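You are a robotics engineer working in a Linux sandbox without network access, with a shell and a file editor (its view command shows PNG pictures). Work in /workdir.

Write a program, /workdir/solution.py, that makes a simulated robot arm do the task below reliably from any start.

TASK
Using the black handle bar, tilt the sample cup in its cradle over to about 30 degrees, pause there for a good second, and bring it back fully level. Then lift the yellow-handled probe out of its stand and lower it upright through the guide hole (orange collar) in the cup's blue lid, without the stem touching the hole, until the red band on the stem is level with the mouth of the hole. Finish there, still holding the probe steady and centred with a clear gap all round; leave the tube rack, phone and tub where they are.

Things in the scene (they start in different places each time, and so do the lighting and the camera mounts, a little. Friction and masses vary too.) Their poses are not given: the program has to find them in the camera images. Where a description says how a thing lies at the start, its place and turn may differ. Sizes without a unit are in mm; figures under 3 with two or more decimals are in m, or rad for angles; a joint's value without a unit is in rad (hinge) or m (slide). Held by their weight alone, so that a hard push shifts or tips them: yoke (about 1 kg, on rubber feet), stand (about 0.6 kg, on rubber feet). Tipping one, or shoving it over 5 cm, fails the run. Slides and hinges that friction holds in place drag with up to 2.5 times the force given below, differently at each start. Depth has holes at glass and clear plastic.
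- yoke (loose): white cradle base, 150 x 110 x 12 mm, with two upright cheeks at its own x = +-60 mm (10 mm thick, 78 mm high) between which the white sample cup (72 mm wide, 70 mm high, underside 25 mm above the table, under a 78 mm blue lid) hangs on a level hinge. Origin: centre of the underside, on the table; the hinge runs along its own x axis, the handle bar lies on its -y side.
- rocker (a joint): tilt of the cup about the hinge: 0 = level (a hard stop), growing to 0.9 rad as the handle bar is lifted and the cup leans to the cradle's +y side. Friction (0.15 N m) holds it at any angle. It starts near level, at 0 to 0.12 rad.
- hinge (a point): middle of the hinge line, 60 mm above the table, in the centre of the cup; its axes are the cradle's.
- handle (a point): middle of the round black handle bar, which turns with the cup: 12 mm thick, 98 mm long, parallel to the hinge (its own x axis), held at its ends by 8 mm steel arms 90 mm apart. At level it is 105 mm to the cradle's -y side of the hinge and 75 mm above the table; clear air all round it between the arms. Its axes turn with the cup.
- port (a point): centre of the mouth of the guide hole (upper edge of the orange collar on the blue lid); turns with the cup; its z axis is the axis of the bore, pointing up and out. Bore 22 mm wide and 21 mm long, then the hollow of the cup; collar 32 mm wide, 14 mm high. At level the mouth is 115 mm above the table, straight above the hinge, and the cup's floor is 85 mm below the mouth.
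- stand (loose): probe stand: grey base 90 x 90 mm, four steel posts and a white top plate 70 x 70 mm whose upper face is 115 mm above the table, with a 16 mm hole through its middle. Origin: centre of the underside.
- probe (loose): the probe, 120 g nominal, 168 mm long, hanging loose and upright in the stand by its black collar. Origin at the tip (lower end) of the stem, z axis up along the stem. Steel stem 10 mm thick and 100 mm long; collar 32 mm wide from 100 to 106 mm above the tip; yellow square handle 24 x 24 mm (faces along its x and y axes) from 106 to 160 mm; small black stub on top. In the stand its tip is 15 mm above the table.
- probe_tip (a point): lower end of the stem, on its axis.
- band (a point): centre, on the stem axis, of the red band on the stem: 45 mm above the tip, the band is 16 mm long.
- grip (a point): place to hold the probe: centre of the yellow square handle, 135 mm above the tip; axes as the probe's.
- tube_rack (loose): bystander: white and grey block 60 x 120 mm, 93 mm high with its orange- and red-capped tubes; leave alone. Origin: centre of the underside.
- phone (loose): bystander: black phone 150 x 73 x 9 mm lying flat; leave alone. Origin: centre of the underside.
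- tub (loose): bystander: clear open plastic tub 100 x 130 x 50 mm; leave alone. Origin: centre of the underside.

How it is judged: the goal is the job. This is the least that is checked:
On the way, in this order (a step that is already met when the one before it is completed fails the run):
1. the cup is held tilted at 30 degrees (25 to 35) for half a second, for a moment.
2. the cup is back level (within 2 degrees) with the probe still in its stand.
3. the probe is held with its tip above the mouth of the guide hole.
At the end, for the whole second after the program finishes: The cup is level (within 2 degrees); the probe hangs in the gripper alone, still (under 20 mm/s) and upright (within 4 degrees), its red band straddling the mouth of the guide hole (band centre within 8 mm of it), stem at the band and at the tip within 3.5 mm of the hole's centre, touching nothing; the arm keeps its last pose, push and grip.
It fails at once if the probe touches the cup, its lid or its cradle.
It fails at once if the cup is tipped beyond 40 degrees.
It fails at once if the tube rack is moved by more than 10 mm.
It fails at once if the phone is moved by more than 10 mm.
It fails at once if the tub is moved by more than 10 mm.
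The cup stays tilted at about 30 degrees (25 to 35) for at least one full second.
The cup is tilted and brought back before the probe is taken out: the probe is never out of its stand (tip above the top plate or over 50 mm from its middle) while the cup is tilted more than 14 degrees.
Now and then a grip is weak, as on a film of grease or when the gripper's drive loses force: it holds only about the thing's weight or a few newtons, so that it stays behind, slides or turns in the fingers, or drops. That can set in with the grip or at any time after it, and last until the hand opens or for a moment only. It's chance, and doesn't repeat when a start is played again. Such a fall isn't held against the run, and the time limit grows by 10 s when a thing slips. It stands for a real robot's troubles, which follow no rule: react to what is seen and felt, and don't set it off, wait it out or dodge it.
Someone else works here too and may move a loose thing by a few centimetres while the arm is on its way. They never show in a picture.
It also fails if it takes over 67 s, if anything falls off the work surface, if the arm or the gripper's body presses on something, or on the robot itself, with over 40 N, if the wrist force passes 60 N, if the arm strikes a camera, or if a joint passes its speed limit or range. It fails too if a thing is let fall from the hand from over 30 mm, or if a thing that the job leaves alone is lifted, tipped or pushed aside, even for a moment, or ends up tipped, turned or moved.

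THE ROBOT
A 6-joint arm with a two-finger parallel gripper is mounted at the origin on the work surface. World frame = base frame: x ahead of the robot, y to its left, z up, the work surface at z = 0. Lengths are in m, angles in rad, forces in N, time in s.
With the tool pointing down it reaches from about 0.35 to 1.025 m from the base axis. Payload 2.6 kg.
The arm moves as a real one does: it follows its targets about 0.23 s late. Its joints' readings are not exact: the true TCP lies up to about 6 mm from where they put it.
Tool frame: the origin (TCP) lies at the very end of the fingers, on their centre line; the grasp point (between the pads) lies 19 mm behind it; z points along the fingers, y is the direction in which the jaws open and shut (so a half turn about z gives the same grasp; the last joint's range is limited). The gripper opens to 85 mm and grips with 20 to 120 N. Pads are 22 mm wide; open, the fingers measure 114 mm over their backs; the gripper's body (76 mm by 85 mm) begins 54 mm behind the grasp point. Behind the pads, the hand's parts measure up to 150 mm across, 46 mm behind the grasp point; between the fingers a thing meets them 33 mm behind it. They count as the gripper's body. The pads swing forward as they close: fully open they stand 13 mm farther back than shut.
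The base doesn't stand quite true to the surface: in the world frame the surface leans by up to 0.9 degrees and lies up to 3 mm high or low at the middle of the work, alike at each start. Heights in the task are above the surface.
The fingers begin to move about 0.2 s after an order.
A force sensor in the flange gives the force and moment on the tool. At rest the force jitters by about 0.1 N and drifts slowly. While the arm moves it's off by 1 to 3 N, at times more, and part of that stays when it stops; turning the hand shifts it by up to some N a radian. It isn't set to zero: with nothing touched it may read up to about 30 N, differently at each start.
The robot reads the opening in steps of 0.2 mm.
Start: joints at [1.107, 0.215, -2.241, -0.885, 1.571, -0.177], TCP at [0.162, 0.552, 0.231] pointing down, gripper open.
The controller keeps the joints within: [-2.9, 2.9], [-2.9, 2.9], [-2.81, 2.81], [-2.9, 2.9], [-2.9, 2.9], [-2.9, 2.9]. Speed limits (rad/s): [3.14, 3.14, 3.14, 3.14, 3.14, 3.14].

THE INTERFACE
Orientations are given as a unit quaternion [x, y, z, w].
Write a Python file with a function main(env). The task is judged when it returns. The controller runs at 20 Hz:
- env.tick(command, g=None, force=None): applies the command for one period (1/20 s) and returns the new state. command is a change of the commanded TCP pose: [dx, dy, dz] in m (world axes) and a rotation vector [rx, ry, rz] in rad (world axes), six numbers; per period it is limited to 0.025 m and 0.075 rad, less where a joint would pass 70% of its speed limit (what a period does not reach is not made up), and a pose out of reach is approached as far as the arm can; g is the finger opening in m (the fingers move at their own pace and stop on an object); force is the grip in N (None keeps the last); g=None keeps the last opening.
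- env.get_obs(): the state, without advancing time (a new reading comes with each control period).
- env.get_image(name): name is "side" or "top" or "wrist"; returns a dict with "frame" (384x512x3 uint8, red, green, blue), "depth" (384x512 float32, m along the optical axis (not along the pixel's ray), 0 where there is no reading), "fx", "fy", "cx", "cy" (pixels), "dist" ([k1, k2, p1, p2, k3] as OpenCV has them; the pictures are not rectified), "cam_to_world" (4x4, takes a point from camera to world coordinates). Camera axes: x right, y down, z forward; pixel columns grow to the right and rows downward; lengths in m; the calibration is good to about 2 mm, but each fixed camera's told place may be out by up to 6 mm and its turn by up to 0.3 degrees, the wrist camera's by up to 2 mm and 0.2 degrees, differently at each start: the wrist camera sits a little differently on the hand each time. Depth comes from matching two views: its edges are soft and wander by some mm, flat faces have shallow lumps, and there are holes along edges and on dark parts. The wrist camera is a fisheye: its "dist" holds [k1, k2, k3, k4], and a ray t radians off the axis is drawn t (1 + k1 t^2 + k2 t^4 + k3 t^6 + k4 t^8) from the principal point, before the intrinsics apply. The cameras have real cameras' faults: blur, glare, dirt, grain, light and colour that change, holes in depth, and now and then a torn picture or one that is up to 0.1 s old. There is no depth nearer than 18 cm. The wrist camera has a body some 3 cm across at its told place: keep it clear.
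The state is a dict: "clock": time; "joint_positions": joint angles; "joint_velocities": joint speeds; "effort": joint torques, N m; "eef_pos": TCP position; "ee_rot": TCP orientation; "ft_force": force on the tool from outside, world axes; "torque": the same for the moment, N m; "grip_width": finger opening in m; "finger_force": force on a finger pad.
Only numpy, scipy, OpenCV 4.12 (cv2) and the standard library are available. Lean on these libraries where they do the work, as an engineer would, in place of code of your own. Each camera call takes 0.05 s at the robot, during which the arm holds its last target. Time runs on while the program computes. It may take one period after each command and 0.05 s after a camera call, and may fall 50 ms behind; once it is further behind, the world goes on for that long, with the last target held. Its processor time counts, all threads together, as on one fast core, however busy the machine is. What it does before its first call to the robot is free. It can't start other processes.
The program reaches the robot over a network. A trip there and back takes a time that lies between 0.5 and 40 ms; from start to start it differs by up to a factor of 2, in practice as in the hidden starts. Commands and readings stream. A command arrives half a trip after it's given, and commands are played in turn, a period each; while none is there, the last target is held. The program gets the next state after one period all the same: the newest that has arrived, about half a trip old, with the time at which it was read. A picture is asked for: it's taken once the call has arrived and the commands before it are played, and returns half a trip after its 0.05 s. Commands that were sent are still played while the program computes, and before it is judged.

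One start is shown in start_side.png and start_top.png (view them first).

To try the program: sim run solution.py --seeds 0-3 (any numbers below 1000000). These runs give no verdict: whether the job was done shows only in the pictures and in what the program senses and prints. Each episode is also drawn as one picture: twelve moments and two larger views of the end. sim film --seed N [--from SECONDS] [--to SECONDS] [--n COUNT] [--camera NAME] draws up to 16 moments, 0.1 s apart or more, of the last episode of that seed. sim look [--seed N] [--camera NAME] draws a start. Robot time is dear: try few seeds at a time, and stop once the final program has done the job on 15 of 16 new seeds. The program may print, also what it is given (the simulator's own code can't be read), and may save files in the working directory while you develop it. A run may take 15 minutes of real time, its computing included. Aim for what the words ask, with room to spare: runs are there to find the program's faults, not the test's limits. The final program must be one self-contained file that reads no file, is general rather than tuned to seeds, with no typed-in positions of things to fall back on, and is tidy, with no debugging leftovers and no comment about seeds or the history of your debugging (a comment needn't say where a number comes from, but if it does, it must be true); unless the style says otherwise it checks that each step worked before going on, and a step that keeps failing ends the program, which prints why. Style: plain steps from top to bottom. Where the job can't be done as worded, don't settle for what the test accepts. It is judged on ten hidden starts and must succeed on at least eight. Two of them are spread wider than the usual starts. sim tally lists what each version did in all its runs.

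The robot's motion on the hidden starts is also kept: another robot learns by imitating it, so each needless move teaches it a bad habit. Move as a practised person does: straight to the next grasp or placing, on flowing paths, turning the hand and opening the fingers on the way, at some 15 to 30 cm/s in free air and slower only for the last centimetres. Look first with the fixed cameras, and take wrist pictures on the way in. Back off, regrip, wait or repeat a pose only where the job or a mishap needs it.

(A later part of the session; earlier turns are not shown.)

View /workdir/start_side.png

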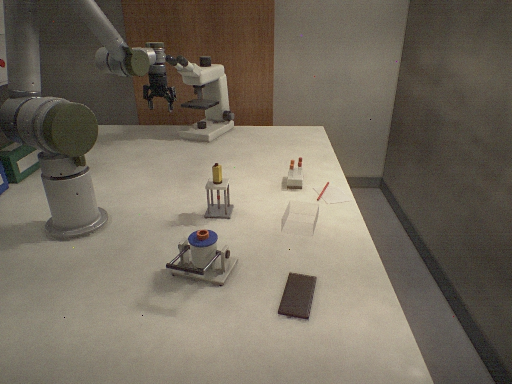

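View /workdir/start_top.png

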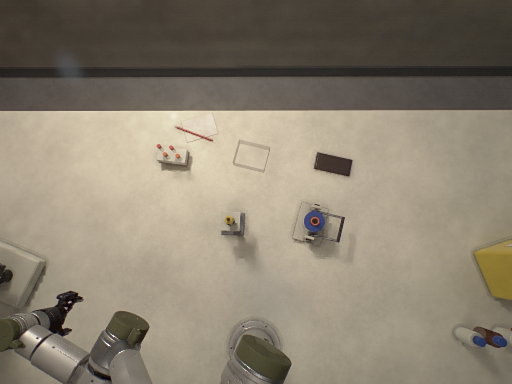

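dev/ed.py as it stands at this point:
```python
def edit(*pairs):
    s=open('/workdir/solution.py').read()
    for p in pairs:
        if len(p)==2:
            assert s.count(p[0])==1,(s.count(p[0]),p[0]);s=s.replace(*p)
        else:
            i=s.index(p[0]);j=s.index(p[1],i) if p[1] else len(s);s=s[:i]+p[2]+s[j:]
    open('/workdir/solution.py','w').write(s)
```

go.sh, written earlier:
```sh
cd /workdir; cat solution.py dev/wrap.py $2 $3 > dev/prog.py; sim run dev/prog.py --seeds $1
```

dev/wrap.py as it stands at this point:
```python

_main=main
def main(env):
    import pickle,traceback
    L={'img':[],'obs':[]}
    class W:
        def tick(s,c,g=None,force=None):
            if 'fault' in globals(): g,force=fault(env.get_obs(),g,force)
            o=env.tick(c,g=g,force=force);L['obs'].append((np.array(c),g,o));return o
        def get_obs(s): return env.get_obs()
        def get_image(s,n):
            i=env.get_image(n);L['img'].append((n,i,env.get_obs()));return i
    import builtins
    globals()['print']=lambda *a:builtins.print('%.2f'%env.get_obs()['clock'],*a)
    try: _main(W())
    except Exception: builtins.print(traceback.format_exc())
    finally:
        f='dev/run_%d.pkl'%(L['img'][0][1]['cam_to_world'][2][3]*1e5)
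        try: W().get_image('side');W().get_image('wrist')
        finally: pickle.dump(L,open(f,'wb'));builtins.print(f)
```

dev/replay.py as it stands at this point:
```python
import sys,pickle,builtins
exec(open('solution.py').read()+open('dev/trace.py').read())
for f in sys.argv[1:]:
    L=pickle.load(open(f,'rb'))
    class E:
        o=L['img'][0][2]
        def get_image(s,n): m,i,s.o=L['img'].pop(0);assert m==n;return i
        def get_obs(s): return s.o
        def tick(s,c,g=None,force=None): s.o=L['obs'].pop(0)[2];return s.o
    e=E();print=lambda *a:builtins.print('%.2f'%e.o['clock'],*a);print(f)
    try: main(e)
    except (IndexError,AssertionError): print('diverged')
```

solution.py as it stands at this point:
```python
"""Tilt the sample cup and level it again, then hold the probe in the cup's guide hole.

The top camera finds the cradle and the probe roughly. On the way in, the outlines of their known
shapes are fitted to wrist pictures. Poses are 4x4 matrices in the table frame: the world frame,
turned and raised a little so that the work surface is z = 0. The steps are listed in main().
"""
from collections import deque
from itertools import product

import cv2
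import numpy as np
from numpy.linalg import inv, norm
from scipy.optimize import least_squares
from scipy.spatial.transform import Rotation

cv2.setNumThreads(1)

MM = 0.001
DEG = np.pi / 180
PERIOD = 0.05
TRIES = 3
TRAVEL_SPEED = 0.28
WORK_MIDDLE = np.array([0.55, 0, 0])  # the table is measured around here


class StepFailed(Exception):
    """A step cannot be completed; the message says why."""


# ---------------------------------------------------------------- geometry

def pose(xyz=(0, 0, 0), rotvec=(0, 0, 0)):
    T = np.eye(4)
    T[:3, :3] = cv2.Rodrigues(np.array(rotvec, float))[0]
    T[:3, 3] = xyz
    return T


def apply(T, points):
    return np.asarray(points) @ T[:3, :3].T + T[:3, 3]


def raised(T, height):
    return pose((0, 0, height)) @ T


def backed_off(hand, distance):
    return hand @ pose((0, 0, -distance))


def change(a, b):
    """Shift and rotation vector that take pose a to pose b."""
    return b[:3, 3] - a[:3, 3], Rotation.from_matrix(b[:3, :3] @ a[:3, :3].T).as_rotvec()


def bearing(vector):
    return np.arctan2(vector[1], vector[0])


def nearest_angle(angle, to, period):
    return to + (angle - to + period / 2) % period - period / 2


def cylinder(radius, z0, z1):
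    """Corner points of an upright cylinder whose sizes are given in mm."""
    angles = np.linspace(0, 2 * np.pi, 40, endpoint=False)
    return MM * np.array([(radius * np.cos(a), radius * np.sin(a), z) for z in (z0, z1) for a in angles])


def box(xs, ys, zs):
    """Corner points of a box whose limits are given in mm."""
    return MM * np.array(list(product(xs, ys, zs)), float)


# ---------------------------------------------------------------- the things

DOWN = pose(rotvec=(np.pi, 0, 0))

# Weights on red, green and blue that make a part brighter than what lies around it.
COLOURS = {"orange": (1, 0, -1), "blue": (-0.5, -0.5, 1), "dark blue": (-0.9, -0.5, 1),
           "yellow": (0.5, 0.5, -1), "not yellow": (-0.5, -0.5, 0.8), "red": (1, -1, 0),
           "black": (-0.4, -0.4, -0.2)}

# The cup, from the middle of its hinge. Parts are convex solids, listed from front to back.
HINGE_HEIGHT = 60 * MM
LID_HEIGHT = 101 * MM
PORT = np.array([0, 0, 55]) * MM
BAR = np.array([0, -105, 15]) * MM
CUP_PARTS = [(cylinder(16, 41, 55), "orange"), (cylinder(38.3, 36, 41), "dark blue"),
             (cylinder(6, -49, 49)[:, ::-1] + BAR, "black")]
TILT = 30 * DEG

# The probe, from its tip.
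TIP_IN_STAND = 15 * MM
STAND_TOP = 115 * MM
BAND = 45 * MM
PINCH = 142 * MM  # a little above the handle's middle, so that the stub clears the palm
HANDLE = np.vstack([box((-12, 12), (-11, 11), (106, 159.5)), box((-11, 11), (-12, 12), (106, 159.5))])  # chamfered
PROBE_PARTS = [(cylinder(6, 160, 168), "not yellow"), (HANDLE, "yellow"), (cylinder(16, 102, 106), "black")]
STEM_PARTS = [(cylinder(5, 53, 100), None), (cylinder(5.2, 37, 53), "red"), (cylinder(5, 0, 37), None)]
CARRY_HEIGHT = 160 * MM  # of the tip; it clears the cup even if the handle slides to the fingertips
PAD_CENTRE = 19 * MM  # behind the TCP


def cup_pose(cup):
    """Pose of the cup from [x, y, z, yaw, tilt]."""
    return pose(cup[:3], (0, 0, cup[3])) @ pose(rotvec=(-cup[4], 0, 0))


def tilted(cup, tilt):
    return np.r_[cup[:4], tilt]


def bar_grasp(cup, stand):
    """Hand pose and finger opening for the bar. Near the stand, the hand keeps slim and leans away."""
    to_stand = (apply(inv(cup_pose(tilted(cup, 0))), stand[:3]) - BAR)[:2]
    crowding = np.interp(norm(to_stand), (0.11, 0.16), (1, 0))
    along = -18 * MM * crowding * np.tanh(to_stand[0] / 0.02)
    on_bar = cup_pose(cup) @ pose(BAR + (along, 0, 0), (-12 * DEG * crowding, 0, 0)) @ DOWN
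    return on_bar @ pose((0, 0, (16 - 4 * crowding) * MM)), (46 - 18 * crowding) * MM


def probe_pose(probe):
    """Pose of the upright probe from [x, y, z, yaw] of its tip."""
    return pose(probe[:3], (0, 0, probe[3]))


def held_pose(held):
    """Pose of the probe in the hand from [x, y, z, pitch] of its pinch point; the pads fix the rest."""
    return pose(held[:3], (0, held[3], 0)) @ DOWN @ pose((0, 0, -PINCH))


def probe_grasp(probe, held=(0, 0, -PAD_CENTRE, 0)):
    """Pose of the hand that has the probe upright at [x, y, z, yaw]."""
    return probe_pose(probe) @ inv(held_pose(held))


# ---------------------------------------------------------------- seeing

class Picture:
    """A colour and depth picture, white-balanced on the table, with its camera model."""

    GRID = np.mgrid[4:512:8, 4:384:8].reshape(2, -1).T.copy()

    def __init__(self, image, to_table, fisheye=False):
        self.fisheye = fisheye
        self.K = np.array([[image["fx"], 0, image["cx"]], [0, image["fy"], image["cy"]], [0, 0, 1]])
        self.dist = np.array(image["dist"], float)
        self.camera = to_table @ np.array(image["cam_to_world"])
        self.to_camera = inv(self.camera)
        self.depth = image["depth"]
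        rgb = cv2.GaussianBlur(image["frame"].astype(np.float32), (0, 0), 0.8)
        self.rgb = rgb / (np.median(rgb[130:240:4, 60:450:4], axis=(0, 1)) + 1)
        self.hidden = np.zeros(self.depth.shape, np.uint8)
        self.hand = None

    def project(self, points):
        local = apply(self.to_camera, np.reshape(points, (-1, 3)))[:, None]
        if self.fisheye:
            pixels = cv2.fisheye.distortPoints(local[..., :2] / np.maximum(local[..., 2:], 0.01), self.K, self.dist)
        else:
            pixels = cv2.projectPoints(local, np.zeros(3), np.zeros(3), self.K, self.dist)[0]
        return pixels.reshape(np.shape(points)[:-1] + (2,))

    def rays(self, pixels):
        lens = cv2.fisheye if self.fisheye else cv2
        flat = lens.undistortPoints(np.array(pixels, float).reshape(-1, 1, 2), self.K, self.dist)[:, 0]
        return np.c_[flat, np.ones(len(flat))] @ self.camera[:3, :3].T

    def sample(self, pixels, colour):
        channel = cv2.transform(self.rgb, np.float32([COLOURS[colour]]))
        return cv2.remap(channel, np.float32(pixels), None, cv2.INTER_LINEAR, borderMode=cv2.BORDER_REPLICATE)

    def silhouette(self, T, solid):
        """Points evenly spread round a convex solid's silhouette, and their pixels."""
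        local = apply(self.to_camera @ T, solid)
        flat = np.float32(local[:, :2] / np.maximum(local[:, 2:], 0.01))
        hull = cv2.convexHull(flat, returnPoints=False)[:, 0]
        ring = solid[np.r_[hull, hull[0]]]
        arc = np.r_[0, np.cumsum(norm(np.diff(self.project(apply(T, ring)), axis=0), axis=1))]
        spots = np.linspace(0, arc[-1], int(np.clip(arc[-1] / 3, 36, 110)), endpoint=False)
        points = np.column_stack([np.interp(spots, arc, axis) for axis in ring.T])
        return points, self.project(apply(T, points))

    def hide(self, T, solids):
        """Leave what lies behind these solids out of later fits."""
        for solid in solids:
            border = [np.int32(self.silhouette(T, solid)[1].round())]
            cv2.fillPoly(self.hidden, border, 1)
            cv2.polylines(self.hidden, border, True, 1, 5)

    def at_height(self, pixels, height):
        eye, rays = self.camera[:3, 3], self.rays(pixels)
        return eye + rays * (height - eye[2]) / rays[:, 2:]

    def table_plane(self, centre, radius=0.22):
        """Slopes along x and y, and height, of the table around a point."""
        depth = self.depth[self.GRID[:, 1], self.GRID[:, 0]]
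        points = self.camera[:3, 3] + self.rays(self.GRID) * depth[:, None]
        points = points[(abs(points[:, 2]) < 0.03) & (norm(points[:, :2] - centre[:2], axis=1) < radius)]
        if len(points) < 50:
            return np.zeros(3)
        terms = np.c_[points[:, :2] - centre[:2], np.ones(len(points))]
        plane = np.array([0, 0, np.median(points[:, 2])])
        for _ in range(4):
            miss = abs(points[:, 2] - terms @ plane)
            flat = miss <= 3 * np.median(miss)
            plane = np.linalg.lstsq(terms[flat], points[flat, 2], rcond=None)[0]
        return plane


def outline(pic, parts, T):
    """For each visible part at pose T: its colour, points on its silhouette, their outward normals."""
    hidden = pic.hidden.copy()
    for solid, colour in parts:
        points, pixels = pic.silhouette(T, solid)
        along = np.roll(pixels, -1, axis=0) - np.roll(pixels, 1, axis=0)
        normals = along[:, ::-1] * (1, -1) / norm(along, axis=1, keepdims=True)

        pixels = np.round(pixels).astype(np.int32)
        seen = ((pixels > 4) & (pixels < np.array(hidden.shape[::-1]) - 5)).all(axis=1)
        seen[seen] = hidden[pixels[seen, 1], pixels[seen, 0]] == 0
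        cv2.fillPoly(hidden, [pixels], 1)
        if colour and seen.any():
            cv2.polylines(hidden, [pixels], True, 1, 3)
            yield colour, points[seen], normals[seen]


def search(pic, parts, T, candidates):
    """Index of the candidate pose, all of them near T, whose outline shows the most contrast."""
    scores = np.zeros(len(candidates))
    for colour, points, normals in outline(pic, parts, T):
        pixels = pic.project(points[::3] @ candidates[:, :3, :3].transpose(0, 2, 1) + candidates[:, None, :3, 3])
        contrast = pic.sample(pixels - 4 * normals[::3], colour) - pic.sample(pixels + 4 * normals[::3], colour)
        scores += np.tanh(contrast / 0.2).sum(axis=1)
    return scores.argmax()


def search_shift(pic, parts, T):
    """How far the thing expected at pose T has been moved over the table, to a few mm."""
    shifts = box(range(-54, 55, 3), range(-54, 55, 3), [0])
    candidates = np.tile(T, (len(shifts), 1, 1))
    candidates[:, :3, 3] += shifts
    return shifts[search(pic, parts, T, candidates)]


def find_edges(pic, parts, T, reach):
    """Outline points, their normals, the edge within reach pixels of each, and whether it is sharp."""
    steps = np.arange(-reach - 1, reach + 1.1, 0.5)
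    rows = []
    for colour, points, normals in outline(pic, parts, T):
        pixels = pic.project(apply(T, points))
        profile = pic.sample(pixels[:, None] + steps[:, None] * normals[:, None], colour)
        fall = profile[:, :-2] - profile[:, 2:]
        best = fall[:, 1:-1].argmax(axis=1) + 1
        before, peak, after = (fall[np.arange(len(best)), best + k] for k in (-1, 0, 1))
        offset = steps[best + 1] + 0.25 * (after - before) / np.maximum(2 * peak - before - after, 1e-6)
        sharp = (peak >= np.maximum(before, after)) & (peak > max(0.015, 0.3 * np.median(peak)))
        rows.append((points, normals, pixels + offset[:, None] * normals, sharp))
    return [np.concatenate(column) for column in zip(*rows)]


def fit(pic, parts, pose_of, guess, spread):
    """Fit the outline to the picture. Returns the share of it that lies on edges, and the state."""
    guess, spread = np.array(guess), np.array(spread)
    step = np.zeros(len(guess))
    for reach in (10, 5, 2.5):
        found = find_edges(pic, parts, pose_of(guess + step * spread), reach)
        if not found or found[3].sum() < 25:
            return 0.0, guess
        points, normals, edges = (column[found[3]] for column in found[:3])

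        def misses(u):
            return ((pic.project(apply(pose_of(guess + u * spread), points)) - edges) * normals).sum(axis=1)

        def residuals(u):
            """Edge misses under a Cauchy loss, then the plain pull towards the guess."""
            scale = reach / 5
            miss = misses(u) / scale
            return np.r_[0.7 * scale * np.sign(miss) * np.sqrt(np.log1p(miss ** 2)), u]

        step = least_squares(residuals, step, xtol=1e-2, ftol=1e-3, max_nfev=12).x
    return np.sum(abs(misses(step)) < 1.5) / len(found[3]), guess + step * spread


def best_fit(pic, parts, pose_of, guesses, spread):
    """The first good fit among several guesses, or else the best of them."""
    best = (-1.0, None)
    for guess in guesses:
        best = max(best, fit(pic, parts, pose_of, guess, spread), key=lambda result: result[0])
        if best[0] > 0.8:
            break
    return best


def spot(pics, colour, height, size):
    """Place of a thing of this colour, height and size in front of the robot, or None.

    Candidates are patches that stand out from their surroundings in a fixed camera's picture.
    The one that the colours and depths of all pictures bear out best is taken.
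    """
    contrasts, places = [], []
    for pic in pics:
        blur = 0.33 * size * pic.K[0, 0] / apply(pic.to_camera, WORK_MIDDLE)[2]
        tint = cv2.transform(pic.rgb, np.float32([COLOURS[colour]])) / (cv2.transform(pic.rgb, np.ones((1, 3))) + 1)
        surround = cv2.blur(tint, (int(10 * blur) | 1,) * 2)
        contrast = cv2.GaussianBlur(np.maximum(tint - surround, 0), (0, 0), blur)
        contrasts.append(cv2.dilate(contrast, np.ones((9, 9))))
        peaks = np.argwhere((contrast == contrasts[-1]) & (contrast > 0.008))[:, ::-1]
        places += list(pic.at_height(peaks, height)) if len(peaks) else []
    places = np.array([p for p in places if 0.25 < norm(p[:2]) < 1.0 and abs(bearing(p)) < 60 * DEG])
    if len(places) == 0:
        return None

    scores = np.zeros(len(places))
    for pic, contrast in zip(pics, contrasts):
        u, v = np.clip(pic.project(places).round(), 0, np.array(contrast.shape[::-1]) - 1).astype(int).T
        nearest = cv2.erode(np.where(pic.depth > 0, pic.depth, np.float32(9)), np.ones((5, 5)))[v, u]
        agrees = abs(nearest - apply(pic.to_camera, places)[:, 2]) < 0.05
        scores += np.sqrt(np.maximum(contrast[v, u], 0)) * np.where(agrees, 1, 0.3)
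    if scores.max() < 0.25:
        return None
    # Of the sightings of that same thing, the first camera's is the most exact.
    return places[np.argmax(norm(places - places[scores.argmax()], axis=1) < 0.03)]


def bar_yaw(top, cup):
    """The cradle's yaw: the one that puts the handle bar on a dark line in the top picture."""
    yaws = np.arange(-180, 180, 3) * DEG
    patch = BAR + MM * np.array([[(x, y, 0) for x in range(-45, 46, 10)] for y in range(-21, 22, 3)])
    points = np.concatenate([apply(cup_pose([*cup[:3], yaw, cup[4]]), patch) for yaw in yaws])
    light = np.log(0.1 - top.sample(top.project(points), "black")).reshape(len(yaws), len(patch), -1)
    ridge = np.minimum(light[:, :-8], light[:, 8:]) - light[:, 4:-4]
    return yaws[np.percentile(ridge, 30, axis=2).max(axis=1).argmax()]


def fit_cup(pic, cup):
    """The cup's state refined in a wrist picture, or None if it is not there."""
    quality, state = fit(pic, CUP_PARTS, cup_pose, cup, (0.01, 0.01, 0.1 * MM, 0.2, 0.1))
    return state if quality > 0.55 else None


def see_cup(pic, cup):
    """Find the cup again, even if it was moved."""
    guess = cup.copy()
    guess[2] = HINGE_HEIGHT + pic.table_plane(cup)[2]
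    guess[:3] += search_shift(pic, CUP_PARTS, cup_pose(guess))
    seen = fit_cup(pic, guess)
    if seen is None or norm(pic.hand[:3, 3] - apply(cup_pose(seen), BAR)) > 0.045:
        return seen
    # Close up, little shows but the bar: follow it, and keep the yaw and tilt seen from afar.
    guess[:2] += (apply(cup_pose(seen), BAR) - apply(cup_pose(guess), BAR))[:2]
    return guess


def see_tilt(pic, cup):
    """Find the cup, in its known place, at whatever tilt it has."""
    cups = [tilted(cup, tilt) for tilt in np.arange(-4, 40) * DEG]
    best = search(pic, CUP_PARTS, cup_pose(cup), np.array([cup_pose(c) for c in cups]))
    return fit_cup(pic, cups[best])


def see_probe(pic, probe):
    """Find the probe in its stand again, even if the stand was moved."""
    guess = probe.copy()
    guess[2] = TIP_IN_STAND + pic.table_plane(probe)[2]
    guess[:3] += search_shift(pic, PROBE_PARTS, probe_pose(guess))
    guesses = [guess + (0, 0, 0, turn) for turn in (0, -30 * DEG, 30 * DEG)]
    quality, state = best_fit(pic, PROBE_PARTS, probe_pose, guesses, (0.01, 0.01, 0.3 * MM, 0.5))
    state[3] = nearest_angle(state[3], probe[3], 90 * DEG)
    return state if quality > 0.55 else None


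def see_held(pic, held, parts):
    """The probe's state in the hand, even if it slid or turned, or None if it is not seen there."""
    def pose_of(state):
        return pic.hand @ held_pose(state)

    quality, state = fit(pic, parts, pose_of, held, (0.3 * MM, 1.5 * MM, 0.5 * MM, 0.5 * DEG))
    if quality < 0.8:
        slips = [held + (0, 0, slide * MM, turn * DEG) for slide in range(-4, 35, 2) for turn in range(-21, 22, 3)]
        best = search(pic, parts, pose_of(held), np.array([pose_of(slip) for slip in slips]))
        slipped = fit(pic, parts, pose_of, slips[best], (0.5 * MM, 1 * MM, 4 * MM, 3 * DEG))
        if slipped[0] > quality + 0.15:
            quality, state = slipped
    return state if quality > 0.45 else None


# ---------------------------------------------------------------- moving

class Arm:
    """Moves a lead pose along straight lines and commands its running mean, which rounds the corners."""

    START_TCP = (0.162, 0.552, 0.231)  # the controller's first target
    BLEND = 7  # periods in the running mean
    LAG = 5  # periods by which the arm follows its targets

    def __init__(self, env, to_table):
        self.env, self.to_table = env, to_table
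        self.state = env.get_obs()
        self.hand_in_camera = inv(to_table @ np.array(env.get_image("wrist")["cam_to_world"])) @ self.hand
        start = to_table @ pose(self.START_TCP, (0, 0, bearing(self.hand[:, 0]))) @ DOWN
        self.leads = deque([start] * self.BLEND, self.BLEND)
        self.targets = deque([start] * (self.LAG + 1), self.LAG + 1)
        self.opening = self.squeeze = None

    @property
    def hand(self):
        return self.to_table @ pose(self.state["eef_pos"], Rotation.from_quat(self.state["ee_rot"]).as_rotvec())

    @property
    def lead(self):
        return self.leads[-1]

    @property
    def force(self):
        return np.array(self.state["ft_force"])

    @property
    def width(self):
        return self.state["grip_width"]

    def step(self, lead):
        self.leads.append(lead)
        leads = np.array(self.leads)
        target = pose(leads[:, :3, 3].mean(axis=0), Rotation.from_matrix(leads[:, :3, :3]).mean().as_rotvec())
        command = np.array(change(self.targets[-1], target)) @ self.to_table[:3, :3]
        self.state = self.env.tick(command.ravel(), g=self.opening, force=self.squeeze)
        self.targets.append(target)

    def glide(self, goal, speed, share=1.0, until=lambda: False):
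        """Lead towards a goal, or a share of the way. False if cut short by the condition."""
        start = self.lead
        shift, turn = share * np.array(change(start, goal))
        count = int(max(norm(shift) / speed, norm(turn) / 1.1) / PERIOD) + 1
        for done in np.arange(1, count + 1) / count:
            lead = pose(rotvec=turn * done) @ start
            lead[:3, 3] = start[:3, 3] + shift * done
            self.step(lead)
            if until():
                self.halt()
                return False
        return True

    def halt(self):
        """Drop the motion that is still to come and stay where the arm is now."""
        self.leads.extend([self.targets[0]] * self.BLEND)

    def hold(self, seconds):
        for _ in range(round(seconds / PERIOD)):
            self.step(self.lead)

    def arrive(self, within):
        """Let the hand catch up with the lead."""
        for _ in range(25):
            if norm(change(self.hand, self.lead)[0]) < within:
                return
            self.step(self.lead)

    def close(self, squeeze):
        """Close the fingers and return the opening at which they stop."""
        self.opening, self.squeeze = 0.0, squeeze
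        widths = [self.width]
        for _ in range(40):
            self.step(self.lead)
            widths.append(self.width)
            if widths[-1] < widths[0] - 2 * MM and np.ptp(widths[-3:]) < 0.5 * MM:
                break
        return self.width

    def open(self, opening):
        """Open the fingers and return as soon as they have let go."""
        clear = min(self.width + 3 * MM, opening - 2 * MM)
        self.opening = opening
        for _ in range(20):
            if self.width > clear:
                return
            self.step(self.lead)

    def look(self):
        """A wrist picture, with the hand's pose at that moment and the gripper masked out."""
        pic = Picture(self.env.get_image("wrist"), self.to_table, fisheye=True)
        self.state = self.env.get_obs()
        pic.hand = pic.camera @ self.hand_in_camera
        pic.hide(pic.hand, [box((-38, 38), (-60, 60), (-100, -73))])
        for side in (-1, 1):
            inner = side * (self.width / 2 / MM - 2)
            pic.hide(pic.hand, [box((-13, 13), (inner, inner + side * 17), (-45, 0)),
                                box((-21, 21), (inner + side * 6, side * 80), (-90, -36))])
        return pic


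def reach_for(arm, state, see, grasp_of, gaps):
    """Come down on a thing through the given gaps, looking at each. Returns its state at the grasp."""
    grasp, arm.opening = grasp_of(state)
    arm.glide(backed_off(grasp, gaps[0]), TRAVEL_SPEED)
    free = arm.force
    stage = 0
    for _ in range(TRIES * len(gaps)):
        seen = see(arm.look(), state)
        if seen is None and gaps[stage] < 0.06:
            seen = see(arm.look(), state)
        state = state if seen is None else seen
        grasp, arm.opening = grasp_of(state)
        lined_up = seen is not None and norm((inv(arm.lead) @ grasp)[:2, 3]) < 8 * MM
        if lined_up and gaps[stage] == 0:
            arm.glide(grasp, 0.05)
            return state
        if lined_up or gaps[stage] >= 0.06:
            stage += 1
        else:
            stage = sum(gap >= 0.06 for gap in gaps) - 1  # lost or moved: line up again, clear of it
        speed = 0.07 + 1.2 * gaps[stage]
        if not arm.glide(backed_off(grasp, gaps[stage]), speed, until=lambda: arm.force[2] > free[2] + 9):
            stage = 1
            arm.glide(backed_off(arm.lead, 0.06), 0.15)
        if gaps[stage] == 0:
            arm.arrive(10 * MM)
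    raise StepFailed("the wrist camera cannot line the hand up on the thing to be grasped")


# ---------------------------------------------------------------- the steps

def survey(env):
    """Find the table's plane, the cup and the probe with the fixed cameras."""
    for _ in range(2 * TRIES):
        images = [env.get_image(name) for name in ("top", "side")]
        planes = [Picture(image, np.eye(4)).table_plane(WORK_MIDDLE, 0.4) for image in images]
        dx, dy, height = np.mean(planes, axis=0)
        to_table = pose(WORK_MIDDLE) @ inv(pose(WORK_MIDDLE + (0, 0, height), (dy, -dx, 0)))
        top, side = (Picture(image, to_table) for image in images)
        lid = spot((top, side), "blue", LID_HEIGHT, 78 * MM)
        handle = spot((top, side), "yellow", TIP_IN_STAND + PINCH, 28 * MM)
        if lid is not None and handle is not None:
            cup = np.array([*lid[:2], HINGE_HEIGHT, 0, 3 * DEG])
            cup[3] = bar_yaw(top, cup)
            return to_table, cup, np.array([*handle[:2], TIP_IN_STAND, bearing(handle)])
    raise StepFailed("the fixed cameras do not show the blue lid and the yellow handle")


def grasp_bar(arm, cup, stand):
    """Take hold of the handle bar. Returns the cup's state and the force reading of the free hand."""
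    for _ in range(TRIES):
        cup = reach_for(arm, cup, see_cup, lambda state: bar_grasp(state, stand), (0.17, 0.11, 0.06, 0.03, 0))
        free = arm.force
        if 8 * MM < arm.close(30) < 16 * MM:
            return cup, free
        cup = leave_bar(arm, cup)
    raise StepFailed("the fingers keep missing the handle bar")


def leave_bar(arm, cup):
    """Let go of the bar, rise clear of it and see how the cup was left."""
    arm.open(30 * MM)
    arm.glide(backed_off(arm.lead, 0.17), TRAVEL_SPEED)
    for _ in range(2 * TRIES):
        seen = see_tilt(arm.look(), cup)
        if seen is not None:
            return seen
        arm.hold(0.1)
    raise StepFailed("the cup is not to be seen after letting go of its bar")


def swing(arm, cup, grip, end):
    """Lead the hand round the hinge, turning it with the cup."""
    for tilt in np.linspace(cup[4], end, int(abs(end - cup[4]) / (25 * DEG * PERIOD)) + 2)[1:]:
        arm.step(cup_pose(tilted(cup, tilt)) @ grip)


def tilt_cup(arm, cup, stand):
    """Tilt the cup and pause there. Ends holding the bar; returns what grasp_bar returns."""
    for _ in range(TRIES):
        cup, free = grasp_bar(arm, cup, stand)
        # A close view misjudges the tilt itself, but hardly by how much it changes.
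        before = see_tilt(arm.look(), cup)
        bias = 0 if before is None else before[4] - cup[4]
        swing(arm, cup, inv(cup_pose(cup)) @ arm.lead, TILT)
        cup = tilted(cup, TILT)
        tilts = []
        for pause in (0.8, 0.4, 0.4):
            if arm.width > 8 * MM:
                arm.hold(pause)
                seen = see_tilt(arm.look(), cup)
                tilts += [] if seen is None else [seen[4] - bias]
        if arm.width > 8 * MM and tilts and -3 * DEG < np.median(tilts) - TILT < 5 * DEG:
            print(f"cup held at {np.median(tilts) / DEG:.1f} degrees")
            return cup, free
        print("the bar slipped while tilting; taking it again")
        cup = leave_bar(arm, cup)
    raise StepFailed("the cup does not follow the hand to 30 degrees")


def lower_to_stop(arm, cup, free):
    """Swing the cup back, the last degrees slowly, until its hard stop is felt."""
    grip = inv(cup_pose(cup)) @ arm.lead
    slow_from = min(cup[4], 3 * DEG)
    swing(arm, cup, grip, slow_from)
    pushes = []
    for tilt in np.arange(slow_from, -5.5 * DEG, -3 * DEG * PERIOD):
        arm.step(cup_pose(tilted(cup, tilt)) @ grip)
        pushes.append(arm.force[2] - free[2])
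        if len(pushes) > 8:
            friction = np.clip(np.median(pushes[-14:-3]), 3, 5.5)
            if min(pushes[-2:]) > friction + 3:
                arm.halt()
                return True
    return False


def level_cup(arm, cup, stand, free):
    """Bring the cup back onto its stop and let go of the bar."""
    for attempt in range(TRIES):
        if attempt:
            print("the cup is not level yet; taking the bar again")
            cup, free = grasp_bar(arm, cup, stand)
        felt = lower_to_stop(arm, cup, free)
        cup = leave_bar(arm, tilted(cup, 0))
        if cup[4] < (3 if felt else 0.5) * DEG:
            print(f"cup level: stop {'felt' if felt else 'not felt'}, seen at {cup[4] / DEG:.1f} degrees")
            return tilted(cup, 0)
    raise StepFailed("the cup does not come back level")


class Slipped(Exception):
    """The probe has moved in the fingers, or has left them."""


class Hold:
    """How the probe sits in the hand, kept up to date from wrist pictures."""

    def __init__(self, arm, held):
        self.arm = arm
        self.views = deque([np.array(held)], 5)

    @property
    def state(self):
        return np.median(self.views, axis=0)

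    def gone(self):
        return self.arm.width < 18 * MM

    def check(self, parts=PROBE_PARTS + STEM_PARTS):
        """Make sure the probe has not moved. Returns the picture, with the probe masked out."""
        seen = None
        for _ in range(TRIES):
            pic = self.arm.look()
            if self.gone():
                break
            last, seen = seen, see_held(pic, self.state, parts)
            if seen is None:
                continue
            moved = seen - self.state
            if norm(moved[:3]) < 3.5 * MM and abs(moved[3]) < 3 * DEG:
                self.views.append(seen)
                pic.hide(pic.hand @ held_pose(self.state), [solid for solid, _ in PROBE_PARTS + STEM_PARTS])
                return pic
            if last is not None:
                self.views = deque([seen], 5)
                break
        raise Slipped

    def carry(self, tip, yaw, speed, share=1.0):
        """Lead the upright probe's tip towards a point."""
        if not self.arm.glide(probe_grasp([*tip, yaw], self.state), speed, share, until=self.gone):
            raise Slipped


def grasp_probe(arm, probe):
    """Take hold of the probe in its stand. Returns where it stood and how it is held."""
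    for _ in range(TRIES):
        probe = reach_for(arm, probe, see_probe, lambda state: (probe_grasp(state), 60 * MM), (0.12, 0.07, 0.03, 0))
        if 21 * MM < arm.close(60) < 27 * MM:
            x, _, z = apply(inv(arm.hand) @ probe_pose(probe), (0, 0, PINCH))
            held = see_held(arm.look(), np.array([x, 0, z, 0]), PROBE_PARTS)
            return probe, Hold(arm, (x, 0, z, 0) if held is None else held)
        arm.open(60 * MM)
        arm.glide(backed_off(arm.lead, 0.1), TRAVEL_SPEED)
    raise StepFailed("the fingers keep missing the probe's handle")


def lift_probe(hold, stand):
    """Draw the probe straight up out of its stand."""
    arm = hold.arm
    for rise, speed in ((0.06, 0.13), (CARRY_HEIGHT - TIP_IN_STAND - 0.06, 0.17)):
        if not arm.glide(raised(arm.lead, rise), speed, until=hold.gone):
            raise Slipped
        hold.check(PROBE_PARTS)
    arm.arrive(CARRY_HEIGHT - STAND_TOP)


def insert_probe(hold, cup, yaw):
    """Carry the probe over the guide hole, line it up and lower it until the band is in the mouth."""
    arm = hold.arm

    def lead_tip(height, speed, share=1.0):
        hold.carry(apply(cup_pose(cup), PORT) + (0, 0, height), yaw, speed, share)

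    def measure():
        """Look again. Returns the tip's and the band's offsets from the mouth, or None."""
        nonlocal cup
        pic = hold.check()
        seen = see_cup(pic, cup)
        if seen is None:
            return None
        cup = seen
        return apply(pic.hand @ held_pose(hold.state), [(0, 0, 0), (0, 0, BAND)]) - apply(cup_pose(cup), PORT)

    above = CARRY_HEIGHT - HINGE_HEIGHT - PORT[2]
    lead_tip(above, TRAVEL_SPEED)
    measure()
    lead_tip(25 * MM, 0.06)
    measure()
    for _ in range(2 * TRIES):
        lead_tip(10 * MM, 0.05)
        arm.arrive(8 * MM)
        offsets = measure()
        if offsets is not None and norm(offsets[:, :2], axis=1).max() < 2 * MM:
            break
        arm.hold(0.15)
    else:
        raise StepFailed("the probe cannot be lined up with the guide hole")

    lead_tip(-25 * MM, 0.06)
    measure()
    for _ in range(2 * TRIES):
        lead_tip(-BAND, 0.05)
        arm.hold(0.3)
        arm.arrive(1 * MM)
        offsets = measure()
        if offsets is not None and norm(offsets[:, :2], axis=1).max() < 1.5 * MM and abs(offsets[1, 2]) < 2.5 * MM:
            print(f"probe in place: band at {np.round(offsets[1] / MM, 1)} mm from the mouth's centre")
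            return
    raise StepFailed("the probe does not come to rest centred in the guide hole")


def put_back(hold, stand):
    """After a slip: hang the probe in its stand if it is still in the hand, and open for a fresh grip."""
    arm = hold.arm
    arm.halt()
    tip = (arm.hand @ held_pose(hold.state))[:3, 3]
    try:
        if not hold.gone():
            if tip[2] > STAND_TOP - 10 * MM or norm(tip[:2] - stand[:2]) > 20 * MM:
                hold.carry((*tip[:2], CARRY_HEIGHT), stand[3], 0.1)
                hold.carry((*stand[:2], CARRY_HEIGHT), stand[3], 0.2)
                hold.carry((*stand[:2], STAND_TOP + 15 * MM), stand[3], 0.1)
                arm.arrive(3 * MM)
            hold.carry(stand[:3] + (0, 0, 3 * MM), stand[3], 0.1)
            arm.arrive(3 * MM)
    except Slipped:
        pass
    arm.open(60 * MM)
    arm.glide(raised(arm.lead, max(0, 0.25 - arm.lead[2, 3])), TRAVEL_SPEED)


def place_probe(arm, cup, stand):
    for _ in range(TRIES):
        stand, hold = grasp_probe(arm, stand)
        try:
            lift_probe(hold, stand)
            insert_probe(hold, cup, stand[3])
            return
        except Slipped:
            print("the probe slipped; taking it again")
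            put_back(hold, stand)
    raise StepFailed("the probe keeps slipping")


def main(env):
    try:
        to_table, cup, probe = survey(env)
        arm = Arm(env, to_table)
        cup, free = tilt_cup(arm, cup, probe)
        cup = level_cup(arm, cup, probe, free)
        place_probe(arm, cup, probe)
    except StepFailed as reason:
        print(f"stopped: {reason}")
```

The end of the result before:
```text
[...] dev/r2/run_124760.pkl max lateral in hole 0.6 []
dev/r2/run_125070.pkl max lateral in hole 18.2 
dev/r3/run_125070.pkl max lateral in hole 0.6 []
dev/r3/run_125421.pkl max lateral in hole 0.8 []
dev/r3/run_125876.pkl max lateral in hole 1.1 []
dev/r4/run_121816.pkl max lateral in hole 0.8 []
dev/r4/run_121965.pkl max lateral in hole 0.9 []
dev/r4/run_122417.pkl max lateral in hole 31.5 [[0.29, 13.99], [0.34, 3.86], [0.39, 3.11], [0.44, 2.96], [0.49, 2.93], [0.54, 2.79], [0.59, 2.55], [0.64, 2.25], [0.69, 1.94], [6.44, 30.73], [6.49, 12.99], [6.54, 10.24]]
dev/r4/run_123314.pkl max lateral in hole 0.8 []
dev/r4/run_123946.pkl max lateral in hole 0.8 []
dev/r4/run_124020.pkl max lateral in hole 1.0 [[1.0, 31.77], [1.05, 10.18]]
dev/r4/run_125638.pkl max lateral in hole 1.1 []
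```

```bash
cd /workdir/dev; python3 - <<'E'
from ed import edit
edit(
('''    """A step cannot be completed; the message says why."""
''','''    """A step cannot be completed; the message says why."""


class Slipped(Exception):
    """The probe is sliding in the fingers, or has left them."""
'''),
('STAND_TOP = 115 * MM\n','TIP_IN_CUP = 30 * MM\nMOUTH_HEIGHT = 115 * MM  # of the guide hole, and of the hole in the stand\n'),
('PAD_CENTRE = 19 * MM  # behind the TCP\n','WHOLE_PROBE = PROBE_PARTS + STEM_PARTS\nPROBE_OPENING = 60 * MM\nPAD_CENTRE = 19 * MM  # behind the TCP\n'),
('def held_pose','def held_pose','''def lying_pose(lying):
    """Pose of the fallen probe from [x, y, z] of its pinch point, its tip's bearing, its lean and roll."""
    return pose(lying[:3], (0, 0, lying[3])) @ pose(rotvec=(0, -lying[4], 0)) @ pose((0, 0, -PINCH), (0, 0, lying[5]))


'''),
('''    return probe_pose(probe) @ inv(held_pose(held))
''','''    return probe_pose(probe) @ inv(held_pose(held))


def lying_grasp(lying, slant):
    """Hand pose for the fallen probe, slanted towards its tip, within the last joint's range."""
    outward = bearing(lying)
    yaw = outward + np.clip(nearest_angle(lying[3] - outward, -13 * DEG, 2 * np.pi), -165 * DEG, 140 * DEG)
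    hand = pose(lying[:3], (0, 0, yaw)) @ pose(rotvec=(0, -slant, 0)) @ DOWN @ pose((0, 0, 12 * MM))
    return raised(hand, max(0, 11 * MM - hand[2, 3]))
'''),
('def spot(pics, colour, height, size):','def spot(pics, colour, height, size, near=WORK_MIDDLE, within=0.7):'),
('apply(pic.to_camera, WORK_MIDDLE)[2]','norm(pic.camera[:3, 3] - (*near[:2], height))'),
('    places = np.array([p for p in places if 0.25 < norm(p[:2]) < 1.0 and abs(bearing(p)) < 60 * DEG])\n','''    places = np.array([p for p in places if norm(p[:2] - near[:2]) < within
                       and 0.25 < norm(p[:2]) < 1.0 and abs(bearing(p)) < 60 * DEG])
'''),
('def see_probe','\n\n# ------','''def see_probe(pic, probe, tip_height):
    """Find the upright probe again, even if it was moved."""
    guess = probe.copy()
    guess[2] = tip_height + pic.table_plane(probe)[2]
    guess[:3] += search_shift(pic, PROBE_PARTS, probe_pose(guess))
    guesses = [guess + (0, 0, 0, turn) for turn in (0, -30 * DEG, 30 * DEG)]
    quality, state = best_fit(pic, PROBE_PARTS, probe_pose, guesses, (0.01, 0.01, 0.3 * MM, 0.5))
    state[3] = nearest_angle(state[3], probe[3], 90 * DEG)
    return state if quality > 0.55 else None


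def see_lying(pic, lying, turns=(0,)):
    """Find the probe that lies on the table, trying it turned by each of the given angles."""
    spread = (0.01, 0.01, 2 * MM, 0.3, 2 * DEG, 0.3)
    guesses = [lying + (0, 0, 0, turn, 0, 0) for turn in turns]
    for guess in guesses:
        guess[2] = 19 * MM + pic.table_plane(lying)[2]
        guess[:3] += search_shift(pic, WHOLE_PROBE, lying_pose(guess))
    _, state = best_fit(pic, WHOLE_PROBE, lying_pose, guesses, spread)
    guesses = [state + (0, 0, 0, 0, 0, roll) for roll in (0, -30 * DEG, 30 * DEG)]
    quality, state = best_fit(pic, WHOLE_PROBE, lying_pose, guesses, spread)
    return state if quality > 0.5 else None


def see_held(pic, held, parts, loosened):
    """The probe's state in the hand, even if it slid or turned, or None if it is not seen there.

    Unless the grip was felt to loosen, a slip must fit the picture clearly better to be believed.
    """
    def pose_of(state):
        return pic.hand @ held_pose(state)

    quality, state = fit(pic, parts, pose_of, held, (0.3 * MM, 1.5 * MM, 0.5 * MM, 0.5 * DEG))
    if loosened or quality < 0.8:
        down = -held_pose(held)[:3, 2]
        slips = [held + (*down * slide * MM, turn * DEG) for slide in range(-4, 35, 2) for turn in range(-21, 22, 3)]
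        best = search(pic, parts, pose_of(held), np.array([pose_of(slip) for slip in slips]))
        sideways = (0.5 + 4 * abs(down[0])) * MM
        slipped = fit(pic, parts, pose_of, slips[best], (sideways, 1.5 * MM, 4 * MM, 3 * DEG))
        if slipped[0] > quality + (0 if loosened else 0.15):
            quality, state = slipped
    return state if quality > 0.45 else None
'''),
('''        command = np.array(change(self.targets[-1], target)) @ self.to_table[:3, :3]
        self.state = self.env.tick(command.ravel(), g=self.opening, force=self.squeeze)
        self.targets.append(target)
''','''        command = np.array(change(self.target, target)) @ self.to_table[:3, :3]
        self.state = self.env.tick(command.ravel(), g=self.opening, force=self.squeeze)
        self.target = target
        self.pad_forces.append(self.state["finger_force"])
'''),
('    LAG = 5  # periods by which the arm follows its targets\n',''),
('        start = to_table @ pose(self.START','        self.opening = self.squeeze','''        self.target = to_table @ pose(self.START_TCP, (0, 0, bearing(self.hand[:, 0]))) @ DOWN
        self.leads = deque([self.target] * self.BLEND, self.BLEND)
        self.pad_forces = []
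'''),
('''stay where the arm is now."""
        self.leads.extend([self.targets[0]] * self.BLEND)''','''stay at the last target."""
        self.leads.extend([self.target] * self.BLEND)'''),
('speed, share=1.0, until=','speed, until='),('Lead towards a goal, or a share of the way. False if cut short by the condition.','Lead to a goal. Returns False if the condition cut the move short.'),
('share * np.array(change(start, goal))','change(start, goal)'),('norm(turn) / 1.1','norm(turn) / self.TURN_RATE'),
('    BLEND = 7  # periods in the running mean\n','    BLEND = 7  # periods in the running mean\n    TURN_RATE = 1.0\n'),
('    for _ in range(2 * TRIES):\n        seen = see_tilt','    raise StepFailed("the cup is not to be','''    for _ in range(2 * TRIES):
        seen = see_tilt(arm.look(), cup)
        if seen is not None:
            if abs(seen[4] - cup[4]) < 2.5 * DEG:
                return seen
            cup = tilted(cup, seen[4])  # not as expected: the next picture must agree
'''),
('class Slipped(Exception):\n    """The probe has moved','def main','''class Hold:
    """How the probe sits in the hand, kept up to date from the pad force and wrist pictures."""

    def __init__(self, arm, held):
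        self.arm = arm
        self.views = deque([np.array(held)], 5)
        del arm.pad_forces[:-1]

    @property
    def state(self):
        return np.median(self.views, axis=0)

    @property
    def probe(self):
        """The pose that the probe is being led to."""
        return self.arm.lead @ held_pose(self.state)

    def gone(self):
        return self.arm.width < 18 * MM

    def failing(self):
        return self.gone() or max(self.arm.pad_forces[-5:]) < 7

    def check(self, parts=WHOLE_PROBE):
        """Look at the probe. A slip is taken into account if it is over and the grip is still good.

        Returns the picture with the probe masked out.
        """
        for _ in range(TRIES):
            pic = self.arm.look()
            if self.gone():
                break
            seen = see_held(pic, self.state, parts, loosened=min(self.arm.pad_forces) < 40)
            if seen is None:
                continue
            moved = seen - self.state
            if norm(moved[:3]) < 2.5 * MM and abs(moved[3]) < 2.5 * DEG:
                self.views.append(seen)
                del self.arm.pad_forces[:-5]
                pic.hide(pic.hand @ held_pose(self.state), [solid for solid, _ in WHOLE_PROBE])
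                return pic
            print(f"the probe moved {norm(moved[:3]) / MM:.0f} mm in the fingers")
            self.views = deque([seen], 5)
            if self.arm.state["finger_force"] < 30 or seen[2] > 5 * MM:
                break
        raise Slipped

    def carry(self, probe, speed):
        """Lead the probe to a pose."""
        if not self.arm.glide(probe @ inv(held_pose(self.state)), speed, until=self.failing):
            raise Slipped


def grasp_upright(arm, probe, tip_height):
    """Take hold of the upright probe from above. Returns where it stood and how it is held."""
    for _ in range(TRIES):
        probe = reach_for(arm, probe, lambda pic, state: see_probe(pic, state, tip_height),
                          lambda state: (probe_grasp(state), PROBE_OPENING), (0.12, 0.07, 0.03, 0))
        if 21 * MM < arm.close(60) < 27 * MM:
            x, _, z = apply(inv(arm.hand) @ probe_pose(probe), (0, 0, PINCH))
            held = see_held(arm.look(), np.array([x, 0, z, 0]), PROBE_PARTS, loosened=False)
            return probe, Hold(arm, (x, 0 if held is None else held[1], z, 0))
        arm.open(PROBE_OPENING)
    raise StepFailed("the fingers keep missing the probe's handle")


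def draw_out(hold):
    """Draw the probe straight up out of the hole it stands in."""
    for height, speed in ((0.075, 0.13), (CARRY_HEIGHT, 0.17)):
        if not hold.arm.glide(raised(hold.arm.lead, height - hold.probe[2, 3]), speed, until=hold.failing):
            raise Slipped
        hold.check(PROBE_PARTS)
    hold.arm.glide(raised(hold.arm.lead, CARRY_HEIGHT - hold.probe[2, 3]), 0.17)
    hold.arm.arrive(CARRY_HEIGHT - MOUTH_HEIGHT)


def insert_probe(hold, cup):
    """Carry the probe over the guide hole, line it up and lower it until the band is in the mouth."""
    arm = hold.arm
    yaw = bearing(hold.probe[:, 0])

    def lead_tip(height, speed):
        hold.carry(raised(probe_pose([*apply(cup_pose(cup), PORT), yaw]), height), speed)

    def measure():
        """Look again. Returns the tip's and the band's offsets from the mouth, infinite if unseen."""
        nonlocal cup
        pic = hold.check()
        seen = see_cup(pic, cup)
        if seen is None:
            return np.full((2, 3), np.inf)
        cup = seen
        return apply(pic.hand @ held_pose(hold.state), [(0, 0, 0), (0, 0, BAND)]) - apply(cup_pose(cup), PORT)

    lead_tip(CARRY_HEIGHT - MOUTH_HEIGHT, TRAVEL_SPEED)
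    measure()
    lead_tip(28 * MM, 0.06)
    measure()
    for _ in range(2 * TRIES):
        lead_tip(12 * MM, 0.05)
        arm.arrive(8 * MM)
        if norm(measure()[:, :2], axis=1).max() < 2 * MM:
            break
        arm.hold(0.15)
    else:
        raise StepFailed("the probe cannot be lined up with the guide hole")

    lead_tip(-25 * MM, 0.06)
    hold.check()
    for _ in range(2 * TRIES):
        lead_tip(-BAND, 0.05)
        arm.hold(0.3)
        arm.arrive(1 * MM)
        offsets = measure()
        if norm(offsets[:, :2], axis=1).max() < 1.5 * MM and abs(offsets[1, 2]) < 2.5 * MM:
            print(f"probe in place: band at {np.round(offsets[1] / MM, 1)} mm from the mouth's centre")
            return
    raise StepFailed("the probe does not come to rest centred in the guide hole")


# ---------------------------------------------------------------- after a slip

def put_back(hold, stand):
    """Hang the probe in its stand, if it is still in the hand, and let go."""
    arm = hold.arm
    tip, yaw, free = hold.probe[:3, 3], bearing(hold.probe[:, 0]), arm.force
    route = [(stand[:3] + (0, 0, 3 * MM), 0.08)]
    if tip[2] > MOUTH_HEIGHT - 5 * MM or norm(tip[:2] - stand[:2]) > 0.03:
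        route = [((*tip[:2], CARRY_HEIGHT), 0.1), ((*stand[:2], CARRY_HEIGHT), 0.2),
                 ((*stand[:2], MOUTH_HEIGHT + 15 * MM), 0.06), ((*stand[:2], MOUTH_HEIGHT - 15 * MM), 0.02)] + route
    for place, speed in route:
        if hold.gone():
            break
        goal = probe_grasp([*place, yaw], hold.state)
        if not arm.glide(goal, speed, until=lambda: hold.gone() or arm.force[2] > free[2] + 10):
            break
    if not hold.gone() and hold.probe[2, 3] > stand[2] + 20 * MM:
        return False  # the tip met the plate, and the grip bore that: it is firm again
    arm.arrive(5 * MM)
    arm.open(PROBE_OPENING)
    return True


def choose_slant(lying, cup, stand):
    """The most slanted grasp of the fallen probe that is within reach and clear of cradle and stand."""
    obstacles = [(cup, 0.09, 0.115), (apply(cup_pose(cup), BAR), 0.05, 0.085), (stand, 0.055, 0.115)]
    for slant in np.arange(50, 24, -5) * DEG:
        hand = lying_grasp(lying, slant)
        spheres = [(apply(hand, (0, 0, -back)), radius) for back, radius in ((0.07, 0.04), (0.11, 0.045), (0.16, 0.045))]
        clear = all(norm(centre[:2] - place[:2]) > radius + width or centre[2] - radius > height
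                    for centre, radius in spheres for place, width, height in obstacles)
        if clear and norm(apply(hand, (0, 0, -0.26))[:2]) > 0.36:
            break
    return slant


def pick_up(arm, place, cup, stand):
    """Pick the fallen probe up from the table with a slanted hand."""
    arm.glide(pose((*place[:2], 0.22), (0, 0, bearing(place))) @ DOWN, TRAVEL_SPEED)
    arm.arrive(5 * MM)
    for _ in range(TRIES):
        lying = see_lying(arm.look(), np.array([*place, 0, 85 * DEG, 0]), np.arange(0, 360, 24) * DEG)
        if lying is not None:
            break
    else:
        raise StepFailed("the wrist camera cannot make out how the fallen probe lies")
    slant = choose_slant(lying, cup, stand)
    arm.glide(raised(lying_grasp(lying, slant), 0.17), TRAVEL_SPEED)
    for _ in range(TRIES):
        lying = reach_for(arm, lying, see_lying, lambda state: (lying_grasp(state, slant), 55 * MM),
                          (0.1, 0.06, 0.03, 0))
        if 21 * MM < arm.close(60) < 27 * MM:
            x, _, z = apply(inv(arm.hand), lying[:3])
            return Hold(arm, (x, 0, z, lying[4] - slant))
        arm.open(55 * MM)
    raise StepFailed("the fingers keep missing the fallen probe")


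def turn_upright(hold):
    """Lift the probe off the table and turn it upright, with the wrist away from the robot's base."""
    arm = hold.arm
    hold.carry(raised(hold.probe, 0.17), 0.15)
    pinch = apply(hold.probe, (0, 0, PINCH))
    turn = nearest_angle(bearing(arm.lead[:, 0]) - bearing(pinch), -13 * DEG, 2 * np.pi)
    hold.carry(probe_pose([*pinch[:2], CARRY_HEIGHT, bearing(pinch) + np.clip(turn, -1, 1)]), 0.15)
    hold.check()


def take_again(hold, cup, stand):
    """Get a fresh grip on the probe, wherever it has got to, and bring it upright to carrying height."""
    arm = hold.arm
    if not put_back(hold, stand):
        return hold
    lost_at = arm.hand[:3, 3]
    arm.glide(raised(arm.lead, max(0, 0.26 - lost_at[2])), TRAVEL_SPEED)
    arm.arrive(20 * MM)
    for _ in range(TRIES):
        pics = [arm.look()] + [Picture(arm.env.get_image(name), arm.to_table) for name in ("top", "side")]
        for home, tip_height in ((stand, TIP_IN_STAND), (cup, TIP_IN_CUP)):
            probe = np.array([*home[:2], tip_height, stand[3]])
            if norm(home[:2] - lost_at[:2]) < 0.15 and see_probe(pics[0], probe, tip_height) is not None:
                return grasp_upright(arm, probe, tip_height)[1]
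        place = spot(pics, "yellow", 20 * MM, 32 * MM, near=lost_at, within=0.35)
        if place is not None:
            print("the probe fell on the table; picking it up")
            return pick_up(arm, place, cup, stand)
        arm.glide(backed_off(probe_grasp(stand), 0.14), TRAVEL_SPEED)
        arm.arrive(10 * MM)
        lost_at = stand
    raise StepFailed("the probe fell and is nowhere to be seen")


def place_probe(arm, cup, stand):
    """Take the probe from its stand and hold it in the guide hole, starting afresh after a bad slip."""
    stand, hold = grasp_upright(arm, stand, TIP_IN_STAND)
    for attempt in range(TRIES + 1):
        if attempt:
            print("the grip on the probe gave way; taking it again")
            hold = take_again(hold, cup, stand)
        try:
            if hold.probe[2, 2] > np.cos(30 * DEG):
                draw_out(hold)
            else:
                turn_upright(hold)
            insert_probe(hold, cup)
            return
        except Slipped:
            pass
    raise StepFailed("the probe keeps slipping")


'''))
E
cd ..; sed -i "s/L\['img'\].append((n,i,env.get_obs()))/L['img'].append((n,i,env.get_obs()))/; s/finally: pickle.dump(L,/finally: L['img']=[(n,dict(i,depth=i['depth'].astype('f2') if k>1 else i['depth']),o) for k,(n,i,o) in enumerate(L['img'][:64])];pickle.dump(L,/" dev/wrap.py
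sed -i "s/assert m==n;return i/assert m==n;return dict(i,depth=i['depth'].astype('f4'))/" dev/replay.py
cat > dev/drop.py <<'E'
# test rig: let go of the probe once, some time after it was gripped
_S={}
def fault(o,g,force):
    if 't' not in _S and o['finger_force']>50 and o['grip_width']>.02: _S['t']=o['clock']
    if 't' in _S and WHEN<o['clock']-_S['t']<WHEN+LONG: return .027,force
    return g,force
E
echo "WHEN,LONG=1.85,.4" > dev/w.py; rm dev/run_*; sh dev/go.sh 120; sh dev/go.sh 100-101 dev/drop.py dev/w.py
```

```text
seed 120: ran (22.66 s, 0.13 s of it while the program computed)
  peaks (forces smoothed over 0.04 s; joint_speed as a share of its limit): {'wrist_N': 6.95, 'joint_speed': 0.38}
  printed:
    8.41 the bar slipped while tilting; taking it again
    14.24 the bar slipped while tilting; taking it again
    20.06 the bar slipped while tilting; taking it again
    21.09 stopped: the cup does not follow the hand to 30 degrees
    dev/run_124669.pkl
seed 120 drawn, picture: /workdir/pics/film_53_120.png
1 run
seed 100: ran (36.37 s, 0.92 s of it while the program computed)
  peaks (forces smoothed over 0.04 s; joint_speed as a share of its limit): {'wrist_N': 22.48, 'joint_speed': 0.57}
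  printed:
    8.66 cup held at 30.3 degrees
    12.70 cup level: stop felt, seen at -0.5 degrees
    18.86 the grip on the probe gave way; taking it again
    19.88 the probe fell on the table; picking it up
    34.81 stopped: the probe cannot be lined up with the guide hole
    dev/run_124292.pkl
seed 101: ran (35.91 s, 0.73 s of it while the program computed)
  peaks (forces smoothed over 0.04 s; joint_speed as a share of its limit): {'wrist_N': 12.46, 'joint_speed': 0.44}
  printed:
    9.79 cup held at 30.3 degrees
    13.08 cup level: stop felt, seen at 0.2 degrees
    19.64 the grip on the probe gave way; taking it again
    20.61 the probe fell on the table; picking it up
    34.31 stopped: the probe cannot be lined up with the guide hole
    dev/run_121931.pkl
seed 100 drawn, picture: /workdir/pics/film_55_100.png
seed 101 drawn, picture: /workdir/pics/film_55_101.png
2 run
```

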